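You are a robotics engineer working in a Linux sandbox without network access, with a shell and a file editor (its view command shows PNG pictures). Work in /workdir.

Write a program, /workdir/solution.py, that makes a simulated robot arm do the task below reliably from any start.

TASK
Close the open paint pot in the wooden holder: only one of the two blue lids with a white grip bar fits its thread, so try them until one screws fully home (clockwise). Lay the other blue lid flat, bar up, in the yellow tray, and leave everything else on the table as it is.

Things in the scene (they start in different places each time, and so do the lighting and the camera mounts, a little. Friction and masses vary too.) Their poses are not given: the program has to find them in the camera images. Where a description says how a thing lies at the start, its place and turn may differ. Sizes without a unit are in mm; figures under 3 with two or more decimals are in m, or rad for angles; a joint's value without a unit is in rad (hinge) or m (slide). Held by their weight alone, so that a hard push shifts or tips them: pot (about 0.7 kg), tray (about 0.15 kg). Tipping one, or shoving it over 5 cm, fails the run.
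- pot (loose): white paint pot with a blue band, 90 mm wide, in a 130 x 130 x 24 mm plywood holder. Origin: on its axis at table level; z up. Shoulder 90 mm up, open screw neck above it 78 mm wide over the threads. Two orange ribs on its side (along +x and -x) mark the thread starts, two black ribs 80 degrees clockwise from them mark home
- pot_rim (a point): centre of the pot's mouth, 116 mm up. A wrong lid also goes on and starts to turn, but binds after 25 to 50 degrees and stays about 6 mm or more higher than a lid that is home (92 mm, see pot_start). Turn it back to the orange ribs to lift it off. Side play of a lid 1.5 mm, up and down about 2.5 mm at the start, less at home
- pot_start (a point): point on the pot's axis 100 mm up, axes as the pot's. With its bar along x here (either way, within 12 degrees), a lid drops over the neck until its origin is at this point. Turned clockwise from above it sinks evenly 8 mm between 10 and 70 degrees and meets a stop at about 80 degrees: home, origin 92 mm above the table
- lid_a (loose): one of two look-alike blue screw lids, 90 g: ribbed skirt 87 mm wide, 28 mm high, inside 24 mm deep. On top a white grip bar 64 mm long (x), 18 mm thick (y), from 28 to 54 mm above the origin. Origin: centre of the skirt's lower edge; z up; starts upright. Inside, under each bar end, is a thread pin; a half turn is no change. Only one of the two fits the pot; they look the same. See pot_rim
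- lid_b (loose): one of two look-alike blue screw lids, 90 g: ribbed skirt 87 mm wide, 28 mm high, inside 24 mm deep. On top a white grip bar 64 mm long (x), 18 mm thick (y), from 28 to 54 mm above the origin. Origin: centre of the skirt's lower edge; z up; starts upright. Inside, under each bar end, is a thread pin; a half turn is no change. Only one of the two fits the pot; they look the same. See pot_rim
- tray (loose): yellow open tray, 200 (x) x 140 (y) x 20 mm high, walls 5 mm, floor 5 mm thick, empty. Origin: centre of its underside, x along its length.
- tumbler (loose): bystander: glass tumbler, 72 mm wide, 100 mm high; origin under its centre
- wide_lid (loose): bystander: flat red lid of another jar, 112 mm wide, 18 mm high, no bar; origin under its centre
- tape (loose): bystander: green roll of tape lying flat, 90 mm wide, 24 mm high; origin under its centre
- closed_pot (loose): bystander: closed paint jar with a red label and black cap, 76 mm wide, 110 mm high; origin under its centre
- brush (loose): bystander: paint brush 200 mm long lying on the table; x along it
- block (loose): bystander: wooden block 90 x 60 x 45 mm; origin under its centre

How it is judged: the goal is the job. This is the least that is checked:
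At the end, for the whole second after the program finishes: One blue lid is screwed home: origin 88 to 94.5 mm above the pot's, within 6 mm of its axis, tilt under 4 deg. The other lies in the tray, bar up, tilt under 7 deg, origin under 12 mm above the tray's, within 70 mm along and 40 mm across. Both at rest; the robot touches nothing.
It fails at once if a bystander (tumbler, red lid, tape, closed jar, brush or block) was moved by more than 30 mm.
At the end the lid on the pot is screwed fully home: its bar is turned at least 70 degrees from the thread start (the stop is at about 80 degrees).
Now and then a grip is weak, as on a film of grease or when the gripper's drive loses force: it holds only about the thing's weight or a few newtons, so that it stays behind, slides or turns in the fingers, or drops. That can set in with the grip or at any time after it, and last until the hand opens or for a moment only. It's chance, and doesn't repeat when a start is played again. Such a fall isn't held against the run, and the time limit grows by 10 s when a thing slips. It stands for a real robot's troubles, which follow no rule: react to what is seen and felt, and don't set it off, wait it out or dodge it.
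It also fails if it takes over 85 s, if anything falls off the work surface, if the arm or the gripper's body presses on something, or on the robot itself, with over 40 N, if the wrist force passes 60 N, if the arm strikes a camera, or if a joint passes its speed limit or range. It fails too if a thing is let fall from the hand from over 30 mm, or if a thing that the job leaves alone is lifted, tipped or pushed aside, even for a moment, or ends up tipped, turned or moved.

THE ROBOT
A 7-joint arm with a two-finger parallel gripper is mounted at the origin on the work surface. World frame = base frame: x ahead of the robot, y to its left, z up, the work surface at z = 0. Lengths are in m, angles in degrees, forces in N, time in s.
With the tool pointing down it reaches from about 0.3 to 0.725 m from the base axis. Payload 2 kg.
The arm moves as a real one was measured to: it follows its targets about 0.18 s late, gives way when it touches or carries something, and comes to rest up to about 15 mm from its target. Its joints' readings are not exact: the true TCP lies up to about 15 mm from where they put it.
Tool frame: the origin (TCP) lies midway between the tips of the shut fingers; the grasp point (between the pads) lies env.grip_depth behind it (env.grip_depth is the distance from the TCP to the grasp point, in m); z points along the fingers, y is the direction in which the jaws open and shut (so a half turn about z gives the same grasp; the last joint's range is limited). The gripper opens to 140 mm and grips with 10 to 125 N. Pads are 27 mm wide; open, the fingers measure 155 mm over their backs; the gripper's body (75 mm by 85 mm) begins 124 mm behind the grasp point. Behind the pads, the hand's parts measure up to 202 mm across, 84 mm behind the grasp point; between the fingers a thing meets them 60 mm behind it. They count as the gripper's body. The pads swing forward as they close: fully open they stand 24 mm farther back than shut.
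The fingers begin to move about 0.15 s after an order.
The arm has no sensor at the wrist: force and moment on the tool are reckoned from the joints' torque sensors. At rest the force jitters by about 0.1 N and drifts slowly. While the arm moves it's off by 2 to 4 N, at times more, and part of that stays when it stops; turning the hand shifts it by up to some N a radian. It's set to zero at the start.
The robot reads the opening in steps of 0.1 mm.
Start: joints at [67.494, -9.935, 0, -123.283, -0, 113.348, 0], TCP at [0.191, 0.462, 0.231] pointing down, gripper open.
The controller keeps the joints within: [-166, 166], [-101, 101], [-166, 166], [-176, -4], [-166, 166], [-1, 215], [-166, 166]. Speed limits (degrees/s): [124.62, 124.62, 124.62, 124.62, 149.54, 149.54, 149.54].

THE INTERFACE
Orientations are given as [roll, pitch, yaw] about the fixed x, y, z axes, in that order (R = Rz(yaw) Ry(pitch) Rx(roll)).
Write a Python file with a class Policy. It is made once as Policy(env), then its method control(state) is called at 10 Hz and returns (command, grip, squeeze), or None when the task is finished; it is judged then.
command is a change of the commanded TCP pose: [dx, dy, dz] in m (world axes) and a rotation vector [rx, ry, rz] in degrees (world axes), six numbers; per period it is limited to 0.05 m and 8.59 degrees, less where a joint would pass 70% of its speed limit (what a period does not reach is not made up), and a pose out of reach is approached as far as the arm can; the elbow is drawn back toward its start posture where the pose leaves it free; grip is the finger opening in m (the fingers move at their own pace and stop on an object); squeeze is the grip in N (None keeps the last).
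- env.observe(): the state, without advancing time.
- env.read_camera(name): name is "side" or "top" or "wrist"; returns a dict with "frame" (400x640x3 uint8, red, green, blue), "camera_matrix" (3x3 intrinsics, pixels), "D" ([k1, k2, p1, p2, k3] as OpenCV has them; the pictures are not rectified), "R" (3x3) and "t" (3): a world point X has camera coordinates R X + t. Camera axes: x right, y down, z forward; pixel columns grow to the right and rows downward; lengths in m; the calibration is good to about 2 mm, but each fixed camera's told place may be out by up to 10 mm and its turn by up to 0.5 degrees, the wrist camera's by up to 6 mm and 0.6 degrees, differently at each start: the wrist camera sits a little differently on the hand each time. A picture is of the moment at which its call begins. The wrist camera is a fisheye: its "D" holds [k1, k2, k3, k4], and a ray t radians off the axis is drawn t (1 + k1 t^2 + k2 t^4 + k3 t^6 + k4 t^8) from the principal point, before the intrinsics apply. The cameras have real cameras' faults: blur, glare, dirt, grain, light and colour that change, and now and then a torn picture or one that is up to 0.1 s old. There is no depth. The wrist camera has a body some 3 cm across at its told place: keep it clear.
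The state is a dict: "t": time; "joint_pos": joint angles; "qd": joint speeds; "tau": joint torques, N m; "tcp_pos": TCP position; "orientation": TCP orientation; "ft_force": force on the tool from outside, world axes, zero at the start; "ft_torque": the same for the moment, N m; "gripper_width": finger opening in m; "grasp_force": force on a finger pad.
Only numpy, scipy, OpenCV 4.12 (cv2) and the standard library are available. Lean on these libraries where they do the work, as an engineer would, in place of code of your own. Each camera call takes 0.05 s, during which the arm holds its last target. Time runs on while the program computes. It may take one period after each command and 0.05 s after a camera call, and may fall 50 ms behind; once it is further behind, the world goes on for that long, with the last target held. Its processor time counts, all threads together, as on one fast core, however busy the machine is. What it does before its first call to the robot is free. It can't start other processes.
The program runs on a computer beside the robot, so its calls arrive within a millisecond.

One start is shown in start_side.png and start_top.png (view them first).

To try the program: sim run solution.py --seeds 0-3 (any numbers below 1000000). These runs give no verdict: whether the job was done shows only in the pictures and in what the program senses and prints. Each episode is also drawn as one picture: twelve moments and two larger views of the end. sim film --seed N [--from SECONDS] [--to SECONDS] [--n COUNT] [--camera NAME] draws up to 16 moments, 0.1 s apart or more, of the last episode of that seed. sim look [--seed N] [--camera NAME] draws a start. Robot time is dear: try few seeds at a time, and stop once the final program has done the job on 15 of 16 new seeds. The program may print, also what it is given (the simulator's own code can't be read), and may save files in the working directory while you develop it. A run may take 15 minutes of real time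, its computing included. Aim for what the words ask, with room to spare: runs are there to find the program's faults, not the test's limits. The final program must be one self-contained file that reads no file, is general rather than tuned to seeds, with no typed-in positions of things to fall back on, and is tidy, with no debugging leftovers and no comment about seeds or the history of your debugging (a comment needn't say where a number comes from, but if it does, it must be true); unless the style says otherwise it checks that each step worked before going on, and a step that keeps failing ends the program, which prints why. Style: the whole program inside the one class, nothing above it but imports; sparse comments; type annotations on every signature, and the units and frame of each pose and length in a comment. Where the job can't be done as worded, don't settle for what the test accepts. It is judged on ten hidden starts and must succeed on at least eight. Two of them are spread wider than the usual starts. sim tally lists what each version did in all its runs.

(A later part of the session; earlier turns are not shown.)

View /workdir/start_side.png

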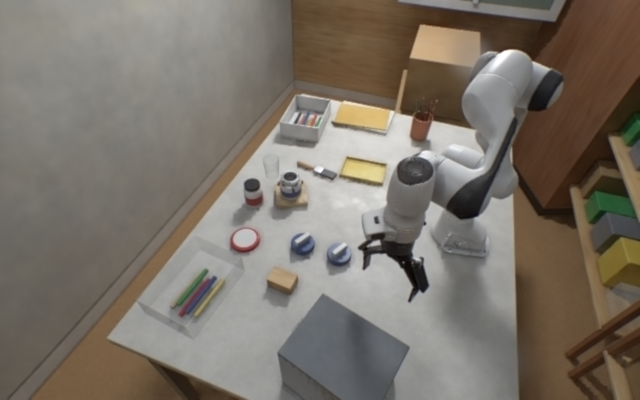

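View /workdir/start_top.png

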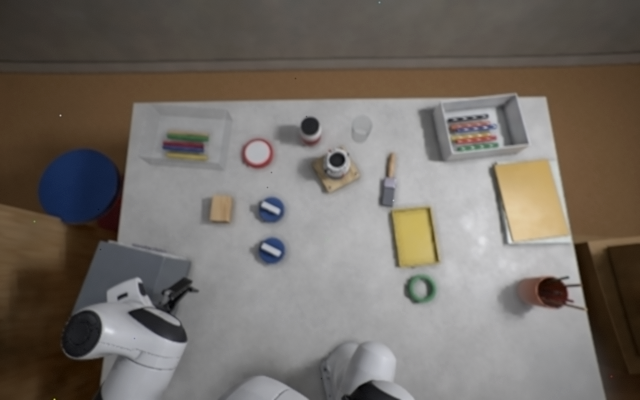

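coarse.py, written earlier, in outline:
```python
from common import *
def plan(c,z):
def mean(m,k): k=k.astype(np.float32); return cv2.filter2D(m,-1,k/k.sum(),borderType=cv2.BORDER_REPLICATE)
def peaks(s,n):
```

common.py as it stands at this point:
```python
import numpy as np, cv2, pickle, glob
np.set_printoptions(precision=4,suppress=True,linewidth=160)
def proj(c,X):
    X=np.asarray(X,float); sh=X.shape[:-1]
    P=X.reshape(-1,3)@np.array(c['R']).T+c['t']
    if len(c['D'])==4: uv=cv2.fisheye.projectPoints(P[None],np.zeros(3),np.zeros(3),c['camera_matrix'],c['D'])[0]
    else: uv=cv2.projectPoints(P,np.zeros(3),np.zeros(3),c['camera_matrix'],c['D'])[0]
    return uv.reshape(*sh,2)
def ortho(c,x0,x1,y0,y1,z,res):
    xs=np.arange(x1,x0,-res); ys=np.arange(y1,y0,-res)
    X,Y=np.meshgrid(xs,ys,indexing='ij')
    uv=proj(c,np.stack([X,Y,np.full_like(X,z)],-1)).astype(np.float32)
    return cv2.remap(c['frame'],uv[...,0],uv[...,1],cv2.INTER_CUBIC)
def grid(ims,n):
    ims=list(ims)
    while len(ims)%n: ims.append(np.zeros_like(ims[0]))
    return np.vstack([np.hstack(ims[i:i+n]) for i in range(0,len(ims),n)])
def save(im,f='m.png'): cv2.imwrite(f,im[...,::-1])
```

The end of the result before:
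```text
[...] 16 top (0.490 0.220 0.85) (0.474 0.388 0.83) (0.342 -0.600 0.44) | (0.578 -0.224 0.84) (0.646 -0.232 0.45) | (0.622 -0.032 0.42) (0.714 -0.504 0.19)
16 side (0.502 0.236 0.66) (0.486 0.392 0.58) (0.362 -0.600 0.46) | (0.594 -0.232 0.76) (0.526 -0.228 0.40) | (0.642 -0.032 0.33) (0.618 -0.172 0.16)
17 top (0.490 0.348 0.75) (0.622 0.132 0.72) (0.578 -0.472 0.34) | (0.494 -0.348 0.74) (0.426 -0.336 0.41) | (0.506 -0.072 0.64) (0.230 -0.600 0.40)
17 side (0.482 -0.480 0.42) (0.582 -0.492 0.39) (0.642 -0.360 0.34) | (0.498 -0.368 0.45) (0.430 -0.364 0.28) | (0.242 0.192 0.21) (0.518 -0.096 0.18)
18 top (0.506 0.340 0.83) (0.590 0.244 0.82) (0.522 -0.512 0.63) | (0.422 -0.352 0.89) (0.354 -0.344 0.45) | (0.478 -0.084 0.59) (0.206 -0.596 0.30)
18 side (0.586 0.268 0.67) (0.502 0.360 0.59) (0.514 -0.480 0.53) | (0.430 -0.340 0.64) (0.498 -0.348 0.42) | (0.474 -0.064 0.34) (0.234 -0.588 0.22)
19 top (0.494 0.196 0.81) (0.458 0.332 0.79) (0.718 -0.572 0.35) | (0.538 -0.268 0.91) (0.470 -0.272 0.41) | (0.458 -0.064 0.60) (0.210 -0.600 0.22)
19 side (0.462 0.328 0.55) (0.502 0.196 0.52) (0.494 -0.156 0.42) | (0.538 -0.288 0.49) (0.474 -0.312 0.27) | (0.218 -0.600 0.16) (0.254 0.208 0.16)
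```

```bash
cd /workdir; cat > probe1.py <<'E'
import sys; sys.path.insert(0,'/workdir')
import numpy as np, pickle, cv2
from scipy.spatial.transform import Rotation as Ro
import coarse
class Policy:
    def __init__(s, env):
        s.env=env; s.g=s.run(); s.log=[]; s.pics=[]; s.grip=.14; s.sq=40
    def control(s, st):
        s.st=st
        try: c=next(s.g)
        except StopIteration:
            pickle.dump((s.log,s.pics),open('d/p1.pkl','wb')); return None
        s.log.append((st,s.p.copy(),s.yaw))
        return c,s.grip,s.sq
    def go(s,p,yaw,T,wait=10):
        p0,y0=s.p.copy(),s.yaw; n=int(T*10)
        for i in range(1,n+1):
            u=i/n; u=u*u*(3-2*u); q=p0+(np.array(p)-p0)*u; y=y0+(yaw-y0)*u
            c=[*(q-s.p),0,0,y-s.yaw]; s.p,s.yaw=q,y; yield c
        for i in range(wait): yield [0]*6
    def pic(s,n): s.pics.append((n,s.env.observe(),s.env.read_camera('wrist')))
    def run(s):
        s.p=np.array(s.st['tcp_pos']); s.yaw=s.st['orientation'][2]
        lids,tr,pots=coarse.detect(s.env.read_camera('top'))
        l=np.array(lids[0][:2]); p=np.array(pots[0][:2]); s.pic('start')
        s.grip=0.05
        yield from s.go([*l,.2],0,2); s.pic('lid.2')
        yield from s.go([*l,.09],0,1); s.pic('lid.09')
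        yield from s.go([*l,.2],0,1,0)
        s.grip=0.018
        yield from s.go([p[0],p[1],.2],0,1.5); s.pic('pot.2')
        yield from s.go([p[0]+.07,p[1],.17],0,1); s.pic('potoff')
        s.grip=0
        yield from s.go([p[0],p[1],.17],0,1); s.pic('pot.17')
        for i in range(4): yield from s.go(s.p+[.002,0,0],0,.1,5)
        for i in range(4): yield from s.go(s.p+[0,.002,0],0,.1,5)
        s.grip=0.018
        yield from s.go([p[0],p[1],.17],80,2); s.pic('pot80')
        yield from s.go([p[0],p[1],.17],0,2); s.pic('pot0')
E
sim run probe1.py --seeds 4; cat > v1.py <<'E'
from common import *
log,pics=pickle.load(open('d/p1.pkl','rb'))
save(grid([p[2]['frame'] for p in pics[1:7]],2))
for st,p,y in log: print('%.2f'%st['t'],np.round(p*1000,1),np.round((st['tcp_pos']-p)*1000,1),np.round([st['orientation'][0]%360-180,st['orientation'][1],st['orientation'][2]-y],2),np.round(st['ft_force'],1),np.round(st['ft_torque'],2),'%.4f'%st['gripper_width'])
E
python3 v1.py
```

View /workdir/m.png

```text
seed 4: ran (25.21 s, 0.16 s of it while the program computed)
  peaks (forces smoothed over 0.04 s; joint_speed as a share of its limit): {'wrist_N': 1.72, 'joint_speed': 0.4}
seed 4 drawn, picture: /workdir/pics/film_21_4.png
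1 run
0.00 [193.9 461.2 231.8] [-2.3  1.1  0.2] [ 0.   -0.09  0.49] [0. 0. 0.] [ 0.01 -0.01  0.01] 0.1400
0.36 [200.6 457.9 231.1] [-9.   4.4  0.9] [ 0.   -0.09  1.89] [ 0.1 -0.1  0. ] [-0.   -0.01  0.  ] 0.1400
0.46 [211.1 452.7 230. ] [-19.2   9.5   1.9] [ 0.01 -0.09  4.05] [-0.6  0.5 -0.5] [0.07 0.06 0.01] 0.1301
0.56 [225.1 445.9 228.7] [-30.3  15.1   3.3] [ 0.05 -0.09  6.52] [-2.   1.4 -0.8] [ 0.23  0.27 -0.03] 0.1052
0.66 [241.9 437.6 227. ] [-39.9  20.3   5. ] [ 0.13 -0.09  8.66] [-1.2  2.9 -0.3] [0.46 0.15 0.01] 0.0802
0.76 [261.2 428.1 225.1] [-47.7  24.5   6.9] [ 0.25 -0.08 10.43] [-0.4  2.5 -1. ] [0.42 0.02 0.05] 0.0552
0.86 [282.4 417.7 223. ] [-53.9  27.4   8.6] [ 0.4  -0.02 11.86] [ 0.   2.3 -0.5] [ 0.37 -0.02  0.04] 0.0500
0.96 [305.1 406.6 220.7] [-59.3  29.    9.6] [ 0.55  0.13 13.  ] [0.3 2.7 0.4] [ 0.38 -0.05  0.04] 0.0500
1.06 [328.7 395.  218.4] [-63.8  29.9   9.8] [ 0.7   0.26 13.86] [0.4 2.6 0.8] [ 0.33 -0.08  0.04] 0.0500
1.16 [352.8 383.2 216. ] [-67.2  30.3   9.2] [ 0.84  0.3  14.45] [-0.5  1.8  0.9] [ 0.2   0.06 -0.02] 0.0500
1.26 [376.9 371.3 213.6] [-69.7  29.5   7.8] [ 0.94  0.3  14.78] [ 0.1  3.2 -0.1] [ 0.46 -0.03 -0.03] 0.0500
1.36 [400.5 359.7 211.3] [-71.2  28.1   6.4] [ 0.99  0.31 14.83] [-0.1  2.9  0.8] [ 0.34  0.05 -0.05] 0.0500
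1.46 [423.1 348.6 209. ] [-70.9  26.4   5.8] [ 0.98  0.29 14.61] [-0.3  2.6  1.1] [ 0.29  0.11 -0.07] 0.0500
1.56 [444.4 338.2 206.9] [-68.6  24.3   5.7] [ 0.89  0.24 14.13] [-1.6  2.5 -0.2] [ 0.37  0.27 -0.16] 0.0500
1.66 [463.6 328.7 205. ] [-64.6  21.5   5.5] [ 0.69  0.17 13.37] [ 0.9  1.5 -1.3] [ 0.26 -0.17 -0.  ] 0.0500
1.76 [480.5 320.5 203.3] [-59.   17.8   5.1] [ 0.42  0.09 12.34] [ 0.   1.6 -0.2] [ 0.26  0.07 -0.08] 0.0500
1.86 [494.4 313.6 201.9] [-51.8  13.5   4.4] [ 0.09 -0.05 11.04] [-0.1  3.4 -0.1] [ 0.51  0.11 -0.17] 0.0500
1.96 [505.  308.4 200.9] [-42.8   8.6   3.4] [-0.24 -0.26  9.45] [-0.6  3.8  0.3] [ 0.57  0.17 -0.23] 0.0500
2.06 [511.7 305.1 200.2] [-32.5   3.5   2.2] [-0.5  -0.49  7.56] [0.6 3.4 0.1] [ 0.52  0.03 -0.18] 0.0500
2.16 [514. 304. 200.] [-21.   -1.3   0.7] [-0.57 -0.66  5.34] [-0.5  4.3  0.6] [ 0.66  0.19 -0.27] 0.0500
2.26 [514. 304. 200.] [-10.5  -5.2  -0.8] [-0.58 -0.79  3.33] [ 0.2  4.8 -0.4] [ 0.78  0.08 -0.27] 0.0500
2.36 [514. 304. 200.] [-3.7 -7.4 -1.8] [-0.6  -0.88  2.1 ] [-0.2  4.6  0.7] [ 0.71  0.2  -0.28] 0.0500
2.46 [514. 304. 200.] [-0.2 -8.1 -2.3] [-0.62 -0.96  1.51] [-0.4  4.   0.9] [ 0.6   0.22 -0.24] 0.0500
2.56 [514. 304. 200.] [ 0.8 -7.4 -2.2] [-0.59 -1.01  1.28] [-0.6  4.2  0.5] [ 0.65  0.22 -0.23] 0.0500
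2.66 [514. 304. 200.] [ 0.6 -6.2 -1.8] [-0.53 -1.02  1.2 ] [-0.5  4.1  0.9] [ 0.63  0.22 -0.21] 0.0500
2.76 [514. 304. 200.] [ 0.4 -5.4 -1.6] [-0.47 -1.01  1.16] [-0.5  4.3  0.7] [ 0.66  0.22 -0.23] 0.0500
2.86 [514. 304. 200.] [ 0.2 -4.9 -1.5] [-0.43 -0.99  1.13] [-0.2  4.1  0.7] [ 0.61  0.17 -0.2 ] 0.0500
2.96 [514. 304. 200.] [ 0.2 -4.8 -1.5] [-0.39 -0.96  1.1 ] [-0.1  4.   0.7] [ 0.6   0.15 -0.2 ] 0.0500
3.06 [514. 304. 200.] [ 0.1 -4.8 -1.6] [-0.35 -0.93  1.08] [-0.2  3.8  0.8] [ 0.57  0.17 -0.2 ] 0.0500
3.16 [514. 304. 200.] [ 0.1 -4.7 -1.7] [-0.31 -0.91  1.06] [-0.3  3.9  0.8] [ 0.59  0.19 -0.2 ] 0.0500
3.26 [514.  304.  196.9] [ 0.  -4.5  1.4] [-0.28 -0.88  1.05] [0.  3.8 0.7] [ 0.56  0.15 -0.19] 0.0500
3.41 [514.  304.  188.6] [-0.1 -4.2  9.7] [-0.23 -0.85  1.04] [0.4 3.8 1.2] [ 0.54  0.1  -0.16] 0.0500
3.51 [514.  304.  176.2] [-0.2 -4.2 21.6] [-0.22 -0.8   1.03] [0.6 3.8 1.7] [ 0.55  0.06 -0.17] 0.0500
3.61 [514.  304.  161.3] [-0.8 -4.4 34. ] [-0.34 -0.59  1.03] [1.3 4.4 2.6] [ 0.61 -0.03 -0.16] 0.0500
3.71 [514. 304. 145.] [-0.6 -4.6 44.3] [-0.56 -0.32  1.02] [0.7 4.4 2.9] [ 0.62  0.09 -0.19] 0.0500
3.81 [514.  304.  128.7] [ 1.  -4.  49.6] [-0.71 -0.25  1.03] [0.5 4.7 3. ] [ 0.67  0.13 -0.21] 0.0500
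3.91 [514.  304.  113.8] [ 2.3 -3.8 49.1] [-0.87 -0.21  1.04] [1.3 5.3 0.8] [ 0.83 -0.11 -0.22] 0.0500
4.01 [514.  304.  101.4] [ 3.  -3.9 43.7] [-1.04 -0.15  1.06] [1.4 3.7 0.9] [ 0.58 -0.08 -0.15] 0.0500
4.11 [514.  304.   93.1] [ 3.3 -4.3 34.5] [-1.19 -0.1   1.08] [1.  3.4 1.6] [ 0.48  0.03 -0.13] 0.0500
4.21 [514. 304.  90.] [ 3.3 -4.7 22.2] [-1.31 -0.07  1.11] [1.8 3.1 1.2] [ 0.46 -0.1  -0.09] 0.0500
4.31 [514. 304.  90.] [ 3.3 -5.  10.4] [-1.37 -0.05  1.12] [1.6 2.2 0.8] [ 0.35 -0.1  -0.04] 0.0500
4.41 [514. 304.  90.] [ 3.2 -5.1  3. ] [-1.39 -0.03  1.13] [1.3 3.  0.5] [ 0.48 -0.05 -0.12] 0.0500
4.51 [514. 304.  90.] [ 3.2 -5.   0.4] [-1.36 -0.02  1.13] [1.7 3.2 0.6] [ 0.49 -0.11 -0.1 ] 0.0500
4.61 [514. 304.  90.] [ 3.4 -4.7  0.4] [-1.28 -0.05  1.13] [1.4 3.2 1. ] [ 0.5  -0.08 -0.11] 0.0500
4.71 [514. 304.  90.] [ 3.5 -4.4  0.4] [-1.22 -0.05  1.13] [1.4 3.1 1.1] [ 0.5  -0.09 -0.11] 0.0500
4.81 [514. 304.  90.] [ 3.5 -4.2  0.4] [-1.17 -0.04  1.12] [1.5 2.9 1.1] [ 0.46 -0.1  -0.1 ] 0.0500
4.91 [514. 304.  90.] [ 3.4 -4.   0.3] [-1.12 -0.01  1.11] [1.7 3.  0.9] [ 0.47 -0.14 -0.09] 0.0500
5.01 [514. 304.  90.] [ 3.3 -3.8  0.3] [-1.08  0.01  1.1 ] [1.6 3.1 0.9] [ 0.48 -0.14 -0.09] 0.0500
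5.11 [514. 304.  90.] [ 3.2 -3.6  0.2] [-1.04  0.03  1.09] [1.6 3.2 0.8] [ 0.5  -0.14 -0.1 ] 0.0500
5.21 [514. 304.  90.] [ 3.1 -3.5  0.2] [-1.    0.05  1.07] [1.8 3.2 0.8] [ 0.5  -0.17 -0.09] 0.0500
5.31 [514.  304.   93.1] [ 3.  -3.3 -2.9] [-0.96  0.07  1.06] [1.9 3.  0.8] [ 0.46 -0.16 -0.07] 0.0500
5.46 [514.  304.  101.4] [  2.9  -3.1 -11.3] [-0.92  0.1   1.04] [1.9 3.1 0.9] [ 0.49 -0.16 -0.09] 0.0500
5.56 [514.  304.  113.8] [  2.8  -3.  -23.6] [-0.89  0.11  1.02] [1.8 3.2 0.5] [ 0.49 -0.16 -0.09] 0.0500
5.66 [514.  304.  128.7] [  3.3  -2.4 -36.9] [-0.77 -0.01  1.01] [ 1.3  3.5 -1.2] [ 0.55 -0.14 -0.12] 0.0500
5.76 [514. 304. 145.] [  4.2  -1.5 -47.3] [-0.52 -0.3   0.98] [ 1.1  4.  -2.5] [ 0.7  -0.16 -0.17] 0.0500
5.86 [514.  304.  161.3] [  4.   -1.  -52.4] [-0.35 -0.39  0.96] [ 2.1  3.4 -2.1] [ 0.59 -0.31 -0.1 ] 0.0500
5.96 [514.  304.  176.2] [  3.7  -0.5 -51.6] [-0.18 -0.43  0.93] [ 0.6  3.3 -1.8] [ 0.58 -0.08 -0.14] 0.0500
6.06 [514.  304.  188.6] [  3.3   0.  -46. ] [-0.01 -0.48  0.9 ] [ 1.8  4.3 -2.4] [ 0.73 -0.29 -0.15] 0.0500
6.16 [514.  304.  196.9] [  2.8   0.3 -36.6] [ 0.15 -0.51  0.88] [ 1.8  3.2 -2. ] [ 0.57 -0.3  -0.09] 0.0500
6.26 [514. 304. 200.] [  2.3   0.5 -24.2] [ 0.27 -0.53  0.86] [1.7 3.5 0.7] [ 0.54 -0.17 -0.12] 0.0500
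6.36 [514.  299.3 200. ] [  1.9   5.3 -12.4] [ 0.35 -0.54  0.85] [0.9 1.6 1.1] [ 0.23 -0.05 -0.04] 0.0500
6.46 [514.  285.9 200. ] [ 1.7 18.6 -5.3] [ 0.39 -0.53  0.84] [0.9 2.9 0.5] [ 0.44 -0.09 -0.09] 0.0500
6.56 [514.  265.3 200. ] [ 1.8 37.8 -3. ] [ 0.39 -0.49  0.71] [0.3 3.7 0.4] [ 0.54  0.04 -0.13] 0.0401
6.66 [514.  238.7 200. ] [ 3.5 59.4 -2.9] [ 0.31 -0.35  0.22] [0.3 4.2 0.9] [ 0.59  0.06 -0.13] 0.0186
6.76 [514.  207.6 200. ] [ 6.8 79.8 -2.9] [ 0.25 -0.22 -0.64] [2.4 6.  0.9] [ 0.81 -0.25 -0.14] 0.0180
6.86 [514.  173.1 200. ] [ 9.8 94.5 -3.1] [ 0.13 -0.01 -1.19] [ 1.8  6.4 -0. ] [ 0.92 -0.2  -0.18] 0.0180
6.96 [514.  136.6 200. ] [ 12.  102.5  -2.7] [-0.01  0.27 -1.56] [2.  5.1 0.1] [ 0.74 -0.23 -0.16] 0.0180
7.06 [514.   99.4 200. ] [ 13.4 104.9  -1.7] [-0.16  0.51 -1.85] [1.9 5.5 0.4] [ 0.79 -0.21 -0.2 ] 0.0180
7.16 [514.   62.9 200. ] [ 13.5 103.3  -0.4] [-0.26  0.73 -2.06] [ 2.4  5.4 -0.6] [ 0.84 -0.34 -0.21] 0.0180
7.26 [514.   28.4 200. ] [12.6 98.6  0.7] [-0.28  0.87 -2.21] [2.1 5.2 0.6] [ 0.75 -0.26 -0.21] 0.0180
7.36 [514.   -2.7 200. ] [11.4 91.3  1.3] [-0.22  0.9  -2.29] [2.7 5.7 0.1] [ 0.88 -0.35 -0.25] 0.0180
7.46 [514.  -29.3 200. ] [ 9.9 81.2  1.4] [-0.13  0.89 -2.33] [ 1.3  4.7 -0.7] [ 0.72 -0.19 -0.23] 0.0180
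7.56 [514.  -49.9 200. ] [ 8.3 68.2  1.1] [-0.02  0.86 -2.33] [0.8 5.1 0.2] [ 0.77 -0.06 -0.29] 0.0180
7.66 [514.  -63.3 200. ] [ 6.8 52.   0.8] [ 0.09  0.82 -2.3 ] [ 1.4  4.4 -1.4] [ 0.69 -0.23 -0.23] 0.0180
7.76 [514. -68. 200.] [ 5.6 32.5  0.5] [ 0.19  0.77 -2.25] [ 3.   4.5 -1.1] [ 0.73 -0.43 -0.23] 0.0180
7.86 [514. -68. 200.] [ 4.5 14.7  0.4] [ 0.26  0.71 -2.15] [ 3.2  4.6 -0.6] [ 0.71 -0.46 -0.22] 0.0180
7.96 [514. -68. 200.] [3.5 4.4 0.5] [ 0.28  0.67 -2.03] [ 2.3  5.6 -0.5] [ 0.84 -0.32 -0.29] 0.0180
8.06 [514. -68. 200.] [3.1 0.6 0.5] [ 0.28  0.66 -1.88] [ 2.6  5.9 -0.7] [ 0.91 -0.37 -0.27] 0.0180
8.16 [514. -68. 200.] [3.1 0.7 0.6] [ 0.26  0.65 -1.73] [ 2.8  6.2 -0.9] [ 0.94 -0.39 -0.27] 0.0180
8.26 [514. -68. 200.] [3.3 2.1 0.7] [ 0.21  0.65 -1.56] [ 2.9  6.1 -0.6] [ 0.91 -0.39 -0.23] 0.0180
8.36 [514. -68. 200.] [3.5 3.  0.8] [ 0.17  0.64 -1.45] [ 2.6  5.8 -0.6] [ 0.86 -0.35 -0.22] 0.0180
8.46 [514. -68. 200.] [3.5 3.1 0.9] [ 0.13  0.63 -1.42] [ 2.5  5.7 -0.6] [ 0.86 -0.35 -0.23] 0.0180
8.56 [514. -68. 200.] [3.5 2.8 1. ] [ 0.09  0.62 -1.44] [ 2.7  5.7 -0.8] [ 0.85 -0.39 -0.21] 0.0180
8.66 [514. -68. 200.] [3.5 2.4 1.1] [ 0.05  0.62 -1.45] [ 2.8  5.5 -0.8] [ 0.83 -0.39 -0.2 ] 0.0180
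8.76 [514. -68. 200.] [3.5 2.1 1.2] [ 0.01  0.61 -1.44] [ 2.7  5.5 -0.9] [ 0.84 -0.39 -0.21] 0.0180
8.86 [516.  -68.  199.2] [1.5 1.9 2.1] [-0.02  0.61 -1.43] [ 2.6  5.3 -0.9] [ 0.81 -0.37 -0.2 ] 0.0180
9.01 [521.3 -68.  196.9] [-3.8  1.7  4.5] [-0.07  0.6  -1.42] [ 2.6  5.3 -0.8] [ 0.81 -0.38 -0.2 ] 0.0180
9.11 [529.1 -68.  193.5] [-11.4   1.6   7.9] [-0.1   0.56 -1.39] [ 2.6  5.3 -0.7] [ 0.81 -0.34 -0.19] 0.0180
9.21 [538.6 -68.  189.4] [-19.8   1.6  12. ] [-0.15  0.4  -1.35] [1.8 5.6 0.3] [ 0.83 -0.2  -0.23] 0.0180
9.31 [549. -68. 185.] [-27.8   1.5  14.7] [-0.26  0.19 -1.28] [1.  4.5 1. ] [ 0.67 -0.05 -0.19] 0.0180
9.41 [559.4 -68.  180.6] [-34.2   1.3  14.9] [-0.44  0.05 -1.2 ] [0.1 4.8 1.3] [ 0.69  0.13 -0.21] 0.0180
9.51 [568.9 -68.  176.5] [-37.1   0.5  14.1] [-0.71  0.01 -1.11] [0.1 4.3 1.6] [ 0.62  0.15 -0.21] 0.0180
9.61 [576.7 -68.  173.1] [-36.1  -0.4  12.6] [-0.97  0.   -1.05] [0.7 3.1 1.2] [ 0.46  0.04 -0.13] 0.0180
9.71 [582.  -68.  170.8] [-31.8  -0.8  10. ] [-1.1   0.04 -1.04] [1.2 3.2 0.6] [ 0.49 -0.08 -0.13] 0.0180
9.81 [584. -68. 170.] [-24.6  -1.1   6.3] [-1.17  0.11 -1.03] [2.  2.7 0.4] [ 0.43 -0.17 -0.07] 0.0180
9.91 [584. -68. 170.] [-17.   -1.4   2.4] [-1.23  0.21 -1.03] [1.1 3.5 0.5] [ 0.54 -0.06 -0.16] 0.0180
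10.01 [584. -68. 170.] [-11.6  -1.8  -0.4] [-1.28  0.28 -1.04] [ 1.2  3.7 -0. ] [ 0.58 -0.1  -0.18] 0.0180
10.11 [584. -68. 170.] [-8.4 -2.3 -1.7] [-1.33  0.29 -1.04] [ 0.9  4.  -0.2] [ 0.62 -0.03 -0.19] 0.0180
10.21 [584. -68. 170.] [-6.9 -2.5 -1.7] [-1.33  0.24 -1.05] [0.6 4.4 0.2] [ 0.67  0.02 -0.21] 0.0180
10.31 [584. -68. 170.] [-6.2 -2.6 -1. ] [-1.3   0.16 -1.06] [0.1 4.1 0.2] [ 0.63  0.07 -0.2 ] 0.0180
10.41 [584. -68. 170.] [-5.8 -2.6 -0.6] [-1.28  0.1  -1.06] [-0.2  3.8  0.1] [ 0.6   0.11 -0.2 ] 0.0180
10.51 [584. -68. 170.] [-5.6 -2.5 -0.5] [-1.25  0.08 -1.06] [-0.2  3.8  0.2] [ 0.6   0.11 -0.21] 0.0180
10.61 [584. -68. 170.] [-5.6 -2.3 -0.6] [-1.22  0.09 -1.05] [-0.2  4.   0.3] [ 0.62  0.13 -0.21] 0.0180
10.71 [584. -68. 170.] [-5.6 -2.2 -0.6] [-1.19  0.09 -1.05] [-0.1  3.9  0.1] [ 0.62  0.11 -0.2 ] 0.0180
10.81 [584. -68. 170.] [-5.6 -2.1 -0.6] [-1.16  0.09 -1.04] [-0.2  3.8  0.2] [ 0.58  0.11 -0.2 ] 0.0180
10.91 [582. -68. 170.] [-3.6 -2.  -0.7] [-1.13  0.09 -1.04] [-0.1  3.9  0.2] [ 0.61  0.12 -0.21] 0.0180
11.06 [576.7 -68.  170. ] [ 1.7 -1.8 -0.7] [-1.1   0.09 -1.04] [-0.1  3.9  0.2] [ 0.6  0.1 -0.2] 0.0180
11.16 [568.9 -68.  170. ] [ 9.6 -1.8 -0.7] [-1.08  0.08 -1.04] [-0.1  4.   0.3] [ 0.61  0.12 -0.19] 0.0081
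11.26 [559.4 -68.  170. ] [19.1 -2.  -0.8] [-1.06  0.09 -1.07] [-0.1  4.2  0.3] [ 0.64  0.13 -0.21] 0.0000
11.36 [549. -68. 170.] [29.  -2.5 -0.9] [-1.03  0.11 -1.13] [0.5 4.4 0.8] [ 0.66  0.05 -0.23] 0.0000
11.46 [538.6 -68.  170. ] [35.6 -2.9 -1.9] [-0.96  0.32 -1.2 ] [2.3 4.5 0.9] [ 0.64 -0.19 -0.17] 0.0000
11.56 [529.1 -68.  170. ] [37.5 -2.8 -2.7] [-0.83  0.64 -1.28] [ 2.5  4.2 -0.3] [ 0.64 -0.31 -0.15] 0.0000
11.66 [521.3 -68.  170. ] [35.4 -2.4 -2.5] [-0.65  0.92 -1.33] [ 3.3  4.9 -1.1] [ 0.75 -0.48 -0.16] 0.0000
11.76 [516. -68. 170.] [30.5 -1.8 -1.6] [-0.48  1.03 -1.37] [ 3.7  4.3 -0.6] [ 0.63 -0.54 -0.12] 0.0000
11.86 [514. -68. 170.] [23.  -1.1 -0.6] [-0.32  1.03 -1.4 ] [ 3.6  3.8 -0.3] [ 0.59 -0.52 -0.08] 0.0000
11.96 [514. -68. 170.] [15.1 -0.4  0.1] [-0.19  0.98 -1.41] [2.8 3.9 0. ] [ 0.58 -0.37 -0.11] 0.0000
12.06 [514. -68. 170.] [9.5 0.3 0.5] [-0.11  0.92 -1.41] [ 3.   3.8 -0.1] [ 0.57 -0.44 -0.1 ] 0.0000
12.16 [514. -68. 170.] [6.5 0.8 0.5] [-0.07  0.85 -1.4 ] [ 3.4  4.4 -0.2] [ 0.65 -0.48 -0.13] 0.0000
12.26 [514. -68. 170.] [5.4 1.1 0.2] [-0.06  0.8  -1.39] [ 3.7  4.5 -0.3] [ 0.66 -0.52 -0.12] 0.0000
12.36 [514. -68. 170.] [ 5.2  1.3 -0.3] [-0.06  0.8  -1.37] [3.8 4.5 0.2] [ 0.65 -0.49 -0.12] 0.0000
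12.46 [514. -68. 170.] [ 5.1  1.3 -0.6] [-0.07  0.79 -1.37] [3.7 4.5 0.1] [ 0.66 -0.49 -0.13] 0.0000
12.56 [514. -68. 170.] [ 5.1  1.3 -0.7] [-0.08  0.79 -1.37] [3.7 4.6 0.2] [ 0.68 -0.48 -0.13] 0.0000
12.66 [514. -68. 170.] [ 5.1  1.2 -0.7] [-0.08  0.79 -1.37] [3.7 4.7 0.3] [ 0.67 -0.47 -0.12] 0.0000
12.76 [514. -68. 170.] [ 5.1  1.2 -0.7] [-0.09  0.78 -1.37] [3.6 4.7 0.3] [ 0.68 -0.47 -0.13] 0.0000
12.86 [514. -68. 170.] [ 5.1  1.2 -0.7] [-0.09  0.78 -1.37] [3.6 4.6 0.3] [ 0.67 -0.48 -0.13] 0.0000
12.96 [516. -68. 170.] [ 3.1  1.2 -0.7] [-0.09  0.78 -1.36] [3.5 4.6 0.3] [ 0.68 -0.46 -0.13] 0.0000
13.11 [516. -68. 170.] [ 3.1  1.1 -0.7] [-0.1   0.78 -1.36] [3.6 4.6 0.2] [ 0.68 -0.46 -0.14] 0.0000
13.21 [516. -68. 170.] [ 3.3  1.2 -0.6] [-0.11  0.75 -1.35] [3.4 4.9 0.5] [ 0.7  -0.42 -0.15] 0.0000
13.31 [516. -68. 170.] [ 3.5  1.2 -0.6] [-0.11  0.72 -1.34] [3.4 4.9 0.6] [ 0.7  -0.43 -0.15] 0.0000
13.41 [516. -68. 170.] [ 3.5  1.3 -0.5] [-0.12  0.71 -1.33] [3.4 4.9 0.6] [ 0.7  -0.4  -0.17] 0.0000
13.51 [516. -68. 170.] [ 3.5  1.3 -0.6] [-0.12  0.71 -1.33] [3.4 4.8 0.5] [ 0.69 -0.42 -0.16] 0.0000
13.61 [518. -68. 170.] [ 1.5  1.2 -0.5] [-0.13  0.71 -1.34] [3.4 4.9 0.6] [ 0.72 -0.42 -0.15] 0.0000
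13.71 [518. -68. 170.] [ 1.6  1.2 -0.5] [-0.13  0.71 -1.34] [3.3 5.  0.5] [ 0.72 -0.41 -0.17] 0.0000
13.81 [518. -68. 170.] [ 1.8  1.2 -0.5] [-0.14  0.68 -1.33] [3.3 4.9 0.4] [ 0.7  -0.42 -0.16] 0.0000
13.91 [518. -68. 170.] [ 1.9  1.3 -0.5] [-0.14  0.65 -1.32] [3.2 5.  0.4] [ 0.72 -0.41 -0.16] 0.0000
14.01 [518. -68. 170.] [ 2.   1.4 -0.4] [-0.15  0.64 -1.31] [3.3 5.  0.4] [ 0.71 -0.41 -0.16] 0.0000
14.11 [518. -68. 170.] [ 2.   1.4 -0.4] [-0.15  0.64 -1.31] [3.3 4.9 0.4] [ 0.72 -0.4  -0.15] 0.0000
14.21 [520. -68. 170.] [ 0.   1.3 -0.4] [-0.15  0.64 -1.31] [3.3 5.  0.5] [ 0.73 -0.41 -0.16] 0.0000
14.31 [520. -68. 170.] [ 0.   1.3 -0.4] [-0.16  0.64 -1.32] [3.2 5.1 0.4] [ 0.73 -0.41 -0.17] 0.0000
14.41 [520. -68. 170.] [ 0.2  1.3 -0.4] [-0.16  0.61 -1.31] [3.2 5.1 0.3] [ 0.74 -0.4  -0.17] 0.0000
14.51 [520. -68. 170.] [ 0.4  1.4 -0.3] [-0.17  0.58 -1.3 ] [3.2 5.1 0.4] [ 0.77 -0.39 -0.17] 0.0000
14.61 [520. -68. 170.] [ 0.5  1.5 -0.3] [-0.17  0.57 -1.29] [3.2 5.  0.4] [ 0.74 -0.39 -0.16] 0.0000
14.71 [520. -68. 170.] [ 0.5  1.5 -0.3] [-0.17  0.57 -1.29] [3.1 5.1 0.4] [ 0.74 -0.38 -0.16] 0.0000
14.81 [522. -68. 170.] [-1.5  1.5 -0.3] [-0.18  0.57 -1.29] [3.1 5.  0.4] [ 0.73 -0.38 -0.17] 0.0000
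14.91 [522. -68. 170.] [-1.5  1.4 -0.3] [-0.18  0.57 -1.29] [3.1 5.  0.4] [ 0.73 -0.38 -0.17] 0.0000
15.01 [522. -68. 170.] [-1.3  1.5 -0.3] [-0.18  0.54 -1.29] [3.  4.8 0.3] [ 0.7  -0.37 -0.16] 0.0000
15.11 [522. -68. 170.] [-1.1  1.5 -0.2] [-0.19  0.51 -1.27] [3.  4.5 0.3] [ 0.67 -0.38 -0.15] 0.0000
15.21 [522. -68. 170.] [-1.1  1.6 -0.2] [-0.19  0.5  -1.27] [3.1 4.5 0.3] [ 0.67 -0.37 -0.16] 0.0000
15.31 [522. -68. 170.] [-1.1  1.6 -0.2] [-0.19  0.5  -1.26] [3.1 4.6 0.2] [ 0.65 -0.38 -0.15] 0.0000
15.41 [522. -66. 170.] [-1.1 -0.4 -0.2] [-0.2   0.5  -1.27] [3.  4.6 0.3] [ 0.68 -0.37 -0.14] 0.0000
15.51 [522. -66. 170.] [-1.1 -0.4 -0.2] [-0.2   0.5  -1.27] [3.  4.5 0.3] [ 0.66 -0.37 -0.14] 0.0000
15.61 [522. -66. 170.] [-1.   0.1 -0.2] [-0.2   0.5  -1.21] [3.  4.4 0.5] [ 0.63 -0.35 -0.14] 0.0000
15.71 [522. -66. 170.] [-0.9  0.9 -0.2] [-0.2   0.5  -1.11] [2.8 4.1 0.6] [ 0.58 -0.31 -0.12] 0.0000
15.81 [522. -66. 170.] [-0.8  1.4 -0.2] [-0.21  0.5  -1.06] [2.7 4.  0.9] [ 0.57 -0.28 -0.13] 0.0000
15.91 [522. -66. 170.] [-0.8  1.5 -0.2] [-0.21  0.5  -1.05] [2.7 4.  0.8] [ 0.57 -0.28 -0.13] 0.0000
16.01 [522. -64. 170.] [-0.8 -0.6 -0.2] [-0.21  0.5  -1.06] [2.6 4.  0.8] [ 0.57 -0.28 -0.14] 0.0000
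16.11 [522. -64. 170.] [-0.9 -0.7 -0.2] [-0.21  0.5  -1.07] [2.5 3.9 0.8] [ 0.57 -0.28 -0.14] 0.0000
16.21 [522. -64. 170.] [-0.8 -0.2 -0.2] [-0.21  0.5  -1.02] [1.9 3.9 0.6] [ 0.56 -0.2  -0.15] 0.0000
16.31 [522. -64. 170.] [-0.7  0.6 -0.2] [-0.22  0.5  -0.93] [1.8 3.3 0.3] [ 0.47 -0.19 -0.12] 0.0000
16.41 [522. -64. 170.] [-0.7  1.1 -0.2] [-0.22  0.5  -0.88] [1.6 3.1 0.5] [ 0.44 -0.15 -0.1 ] 0.0000
16.51 [522. -64. 170.] [-0.6  1.2 -0.2] [-0.22  0.5  -0.87] [1.7 3.1 0.6] [ 0.44 -0.16 -0.1 ] 0.0000
16.61 [522. -62. 170.] [-0.6 -0.9 -0.2] [-0.22  0.5  -0.87] [1.8 3.2 0.6] [ 0.46 -0.17 -0.11] 0.0000
16.71 [522. -62. 170.] [-0.6 -1.  -0.2] [-0.22  0.5  -0.88] [1.8 3.1 0.6] [ 0.44 -0.18 -0.11] 0.0000
16.81 [522. -62. 170.] [-0.6 -0.5 -0.2] [-0.22  0.5  -0.82] [1.7 3.  0.6] [ 0.44 -0.17 -0.1 ] 0.0000
16.91 [522. -62. 170.] [-0.5  0.3 -0.2] [-0.23  0.5  -0.74] [1.3 2.7 0.4] [ 0.38 -0.1  -0.09] 0.0000
17.01 [522. -62. 170.] [-0.4  0.7 -0.2] [-0.23  0.5  -0.69] [1.1 2.7 0.5] [ 0.38 -0.07 -0.1 ] 0.0000
17.11 [522. -62. 170.] [-0.4  0.8 -0.2] [-0.23  0.5  -0.68] [1.1 2.8 0.5] [ 0.4  -0.07 -0.11] 0.0000
17.21 [522. -60. 170.] [-0.4 -1.2 -0.2] [-0.23  0.5  -0.69] [1.1 2.7 0.5] [ 0.38 -0.07 -0.11] 0.0000
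17.31 [522. -60. 170.] [-0.4 -1.2 -0.2] [-0.23  0.5  -0.69] [1.  2.6 0.5] [ 0.38 -0.07 -0.11] 0.0000
17.41 [522. -60. 170.] [-0.4 -0.8 -0.2] [-0.23  0.5  -0.63] [1.4 2.7 0.4] [ 0.38 -0.12 -0.1 ] 0.0000
17.51 [522. -60. 170.] [-0.3 -0.  -0.2] [-0.23  0.51 -0.55] [1.8 2.9 0.5] [ 0.42 -0.18 -0.09] 0.0000
17.61 [522. -60. 170.] [-0.3  0.4 -0.2] [-0.24  0.51 -0.51] [1.7 3.1 0.5] [ 0.45 -0.17 -0.1 ] 0.0000
17.71 [522. -60. 170.] [-0.2  0.4 -0.2] [-0.24  0.5  -0.5 ] [1.7 3.  0.5] [ 0.43 -0.17 -0.11] 0.0000
17.81 [521.9 -60.1 170. ] [-0.2  0.5 -0.2] [-0.24  0.5  -1.08] [1.8 3.1 0.5] [ 0.43 -0.17 -0.11] 0.0000
17.91 [521.8 -60.2 170. ] [-0.   0.7 -0.2] [-0.24  0.51 -2.74] [1.8 3.1 0.5] [ 0.44 -0.17 -0.11] 0.0000
18.01 [521.5 -60.5 170. ] [ 0.3  1.  -0.2] [-0.24  0.5  -5.32] [1.8 2.8 0.4] [ 0.4  -0.17 -0.1 ] 0.0100
18.11 [521.2 -60.8 170. ] [ 0.6  1.6 -0.2] [-0.23  0.51 -8.08] [2.2 2.8 0.6] [ 0.39 -0.22 -0.08] 0.0180
18.21 [520.8 -61.2 170. ] [ 1.   2.1 -0.2] [ -0.22   0.51 -10.57] [1.8 1.9 0.5] [ 0.26 -0.18 -0.05] 0.0180
18.31 [520.3 -61.7 170. ] [ 1.5  2.6 -0.2] [ -0.19   0.52 -12.74] [ 2.   1.7 -0.2] [ 0.24 -0.25 -0.03] 0.0180
18.41 [519.7 -62.3 170. ] [ 2.1  3.1 -0.2] [ -0.16   0.53 -14.57] [2.2 1.1 0.3] [ 0.14 -0.27  0.02] 0.0180
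18.51 [519.2 -62.8 170. ] [ 2.6  3.6 -0.2] [ -0.12   0.54 -16.05] [ 1.7  1.1 -0. ] [ 0.13 -0.19  0.  ] 0.0180
18.61 [518.6 -63.4 170. ] [ 3.2  4.1 -0.2] [ -0.08   0.55 -17.18] [ 0.9  0.8 -0.3] [ 0.1  -0.09 -0.  ] 0.0180
18.71 [518. -64. 170.] [ 3.8  4.5 -0.2] [ -0.03   0.56 -17.97] [ 0.2  1.4 -0.4] [ 0.19  0.01 -0.05] 0.0180
18.81 [517.4 -64.6 170. ] [ 4.3  4.8 -0.2] [  0.03   0.56 -18.4 ] [-0.   2.   0.1] [ 0.27  0.06 -0.07] 0.0180
18.91 [516.8 -65.2 170. ] [ 4.9  5.1 -0.2] [  0.08   0.55 -18.49] [0.3 1.3 1. ] [ 0.09  0.02 -0.01] 0.0180
19.01 [516.3 -65.7 170. ] [ 5.4  5.2 -0.2] [  0.14   0.54 -18.22] [1.2 1.2 0.3] [ 0.1  -0.13  0.04] 0.0180
19.11 [515.7 -66.3 170. ] [ 5.8  5.1 -0.2] [  0.2    0.52 -17.62] [ 0.6  0.9 -0.8] [ 0.12 -0.07  0.02] 0.0180
19.21 [515.2 -66.7 170. ] [ 6.2  4.7 -0.2] [  0.25   0.49 -16.67] [ 0.9  1.9 -0.5] [ 0.27 -0.14  0.05] 0.0180
19.31 [514.8 -67.2 170. ] [ 6.5  4.3 -0.2] [  0.3    0.46 -15.36] [ 1.5  1.9 -0.6] [ 0.26 -0.22  0.07] 0.0180
19.41 [514.5 -67.5 170. ] [ 6.8  3.9 -0.2] [  0.34   0.43 -13.71] [1.1 1.6 0.5] [ 0.16 -0.17  0.06] 0.0180
19.51 [514.2 -67.8 170. ] [ 6.8  3.5 -0.3] [  0.39   0.4  -11.7 ] [1.6 2.3 0.7] [ 0.27 -0.24  0.1 ] 0.0180
19.61 [514.1 -67.9 170. ] [ 6.7  3.1 -0.5] [ 0.44  0.38 -9.33] [1.8 3.1 0.2] [ 0.42 -0.29  0.15] 0.0180
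19.71 [514. -68. 170.] [ 6.5  2.8 -0.7] [ 0.49  0.35 -6.6 ] [1.9 2.4 0.4] [ 0.28 -0.32  0.15] 0.0180
19.81 [514. -68. 170.] [ 6.3  2.6 -0.9] [ 0.52  0.33 -4.15] [1.3 2.5 0.3] [ 0.29 -0.23  0.13] 0.0180
19.91 [514. -68. 170.] [ 6.2  2.5 -1. ] [ 0.54  0.32 -2.62] [1.2 2.5 0.9] [ 0.29 -0.23  0.12] 0.0180
20.01 [514. -68. 170.] [ 6.2  2.5 -1. ] [ 0.55  0.31 -1.87] [1.6 2.6 0.4] [ 0.3  -0.27  0.14] 0.0180
20.11 [514. -68. 170.] [ 6.2  2.5 -1. ] [ 0.56  0.31 -1.53] [1.6 2.6 0.3] [ 0.31 -0.27  0.14] 0.0180
20.21 [514. -68. 170.] [ 6.2  2.5 -1. ] [ 0.56  0.31 -1.38] [1.5 2.6 0.4] [ 0.3  -0.27  0.12] 0.0180
20.31 [514. -68. 170.] [ 6.2  2.5 -1. ] [ 0.56  0.31 -1.31] [1.6 2.5 0.4] [ 0.3  -0.29  0.13] 0.0180
20.41 [514. -68. 170.] [ 6.2  2.5 -1. ] [ 0.56  0.31 -1.28] [1.7 2.6 0.4] [ 0.31 -0.28  0.13] 0.0180
20.51 [514. -68. 170.] [ 6.2  2.4 -1. ] [ 0.56  0.31 -1.26] [1.7 2.6 0.4] [ 0.32 -0.29  0.12] 0.0180
20.61 [514. -68. 170.] [ 6.2  2.3 -1. ] [ 0.56  0.31 -1.26] [1.6 2.6 0.4] [ 0.32 -0.29  0.13] 0.0180
20.71 [514. -68. 170.] [ 6.2  2.2 -1. ] [ 0.56  0.31 -1.26] [1.6 2.6 0.5] [ 0.33 -0.29  0.14] 0.0180
20.81 [514. -68. 170.] [ 6.1  2.1 -1. ] [ 0.56  0.31 -0.68] [1.5 2.5 0.4] [ 0.31 -0.27  0.12] 0.0180
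20.96 [514. -68. 170.] [ 6.1  1.9 -1. ] [0.56 0.3  0.97] [1.4 2.7 0.5] [ 0.32 -0.24  0.12] 0.0180
21.06 [514. -68. 170.] [ 6.1  1.6 -1. ] [0.56 0.3  3.56] [1.1 2.8 0.5] [ 0.34 -0.21  0.11] 0.0180
21.16 [514. -68. 170.] [ 6.   0.8 -1. ] [0.56 0.31 6.88] [0.7 2.9 0.9] [ 0.34 -0.16  0.11] 0.0180
21.26 [514. -68. 170.] [ 5.8 -0.5 -1. ] [0.56 0.32 9.87] [1.1 2.3 0.9] [ 0.24 -0.2   0.11] 0.0180
21.36 [514. -68. 170.] [ 5.6 -1.4 -1. ] [ 0.54  0.34 12.27] [0.5 2.6 0.4] [ 0.31 -0.11  0.09] 0.0180
21.46 [514. -68. 170.] [ 5.6 -1.9 -1. ] [ 0.52  0.37 14.2 ] [1.2 3.  0.5] [ 0.37 -0.18  0.11] 0.0180
21.56 [514. -68. 170.] [ 5.5 -2.2 -1. ] [ 0.5   0.4  15.74] [0.4 3.1 0.7] [ 0.37 -0.1   0.06] 0.0180
21.66 [514. -68. 170.] [ 5.5 -2.4 -1. ] [ 0.46  0.45 16.92] [1.  3.8 1.3] [ 0.43 -0.16  0.07] 0.0180
21.76 [514. -68. 170.] [ 5.5 -2.4 -1. ] [ 0.41  0.49 17.73] [0.8 3.1 1.7] [ 0.32 -0.12  0.04] 0.0180
21.86 [514. -68. 170.] [ 5.5 -2.4 -1. ] [ 0.36  0.54 18.19] [0.6 3.8 1.2] [ 0.43 -0.08  0.01] 0.0180
21.96 [514. -68. 170.] [ 5.5 -2.4 -1. ] [ 0.3   0.58 18.29] [0.9 3.5 0.9] [ 0.42 -0.12  0.02] 0.0180
22.06 [514. -68. 170.] [ 5.5 -2.4 -1. ] [ 0.24  0.61 18.03] [1.9 4.4 0.5] [ 0.56 -0.23  0.01] 0.0180
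22.16 [514. -68. 170.] [ 5.5 -2.4 -1. ] [ 0.17  0.63 17.43] [1.7 3.5 0.7] [ 0.45 -0.21  0.01] 0.0180
22.26 [514. -68. 170.] [ 5.5 -2.4 -1. ] [ 0.1   0.65 16.47] [2.1 5.2 0.8] [ 0.69 -0.23 -0.05] 0.0180
22.36 [514. -68. 170.] [ 5.5 -2.5 -1. ] [ 0.03  0.66 15.15] [1.6 5.4 0.5] [ 0.76 -0.17 -0.12] 0.0180
22.46 [514. -68. 170.] [ 5.5 -2.4 -1. ] [-0.03  0.66 13.49] [1.  5.3 0.2] [ 0.74 -0.1  -0.16] 0.0180
22.56 [514. -68. 170.] [ 5.5 -2.4 -1. ] [-0.09  0.66 11.47] [ 1.3  5.1 -0.1] [ 0.74 -0.14 -0.18] 0.0180
22.66 [514. -68. 170.] [ 5.5 -2.4 -1. ] [-0.14  0.65  9.1 ] [ 1.1  5.  -0.1] [ 0.74 -0.11 -0.19] 0.0180
22.76 [514. -68. 170.] [ 5.5 -2.3 -1. ] [-0.18  0.64  6.38] [ 1.1  5.  -0.2] [ 0.74 -0.13 -0.2 ] 0.0180
22.86 [514. -68. 170.] [ 5.5 -2.3 -1. ] [-0.21  0.64  3.93] [ 1.6  4.6 -0.5] [ 0.71 -0.2  -0.19] 0.0180
22.96 [514. -68. 170.] [ 5.5 -2.2 -1. ] [-0.23  0.63  2.41] [ 2.4  4.6 -0.3] [ 0.7  -0.3  -0.16] 0.0180
23.06 [514. -68. 170.] [ 5.5 -2.2 -1. ] [-0.23  0.63  1.67] [2.2 4.6 0.3] [ 0.68 -0.26 -0.18] 0.0180
23.16 [514. -68. 170.] [ 5.5 -2.2 -1. ] [-0.24  0.63  1.33] [1.9 4.7 0.2] [ 0.68 -0.21 -0.18] 0.0180
23.26 [514. -68. 170.] [ 5.5 -2.2 -1. ] [-0.24  0.63  1.18] [1.9 4.6 0.5] [ 0.66 -0.2  -0.18] 0.0180
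23.36 [514. -68. 170.] [ 5.5 -2.2 -1. ] [-0.24  0.63  1.1 ] [1.8 4.6 0.5] [ 0.66 -0.18 -0.18] 0.0180
23.46 [514. -68. 170.] [ 5.5 -2.2 -1. ] [-0.24  0.63  1.07] [1.8 4.5 0.5] [ 0.66 -0.18 -0.17] 0.0180
23.56 [514. -68. 170.] [ 5.5 -2.2 -1. ] [-0.24  0.63  1.06] [1.9 4.6 0.5] [ 0.65 -0.18 -0.16] 0.0180
23.66 [514. -68. 170.] [ 5.5 -2.2 -1. ] [-0.24  0.63  1.05] [1.8 4.5 0.5] [ 0.65 -0.19 -0.17] 0.0180
23.76 [514. -68. 170.] [ 5.5 -2.2 -1. ] [-0.24  0.63  1.05] [1.8 4.5 0.5] [ 0.66 -0.18 -0.17] 0.0180
```

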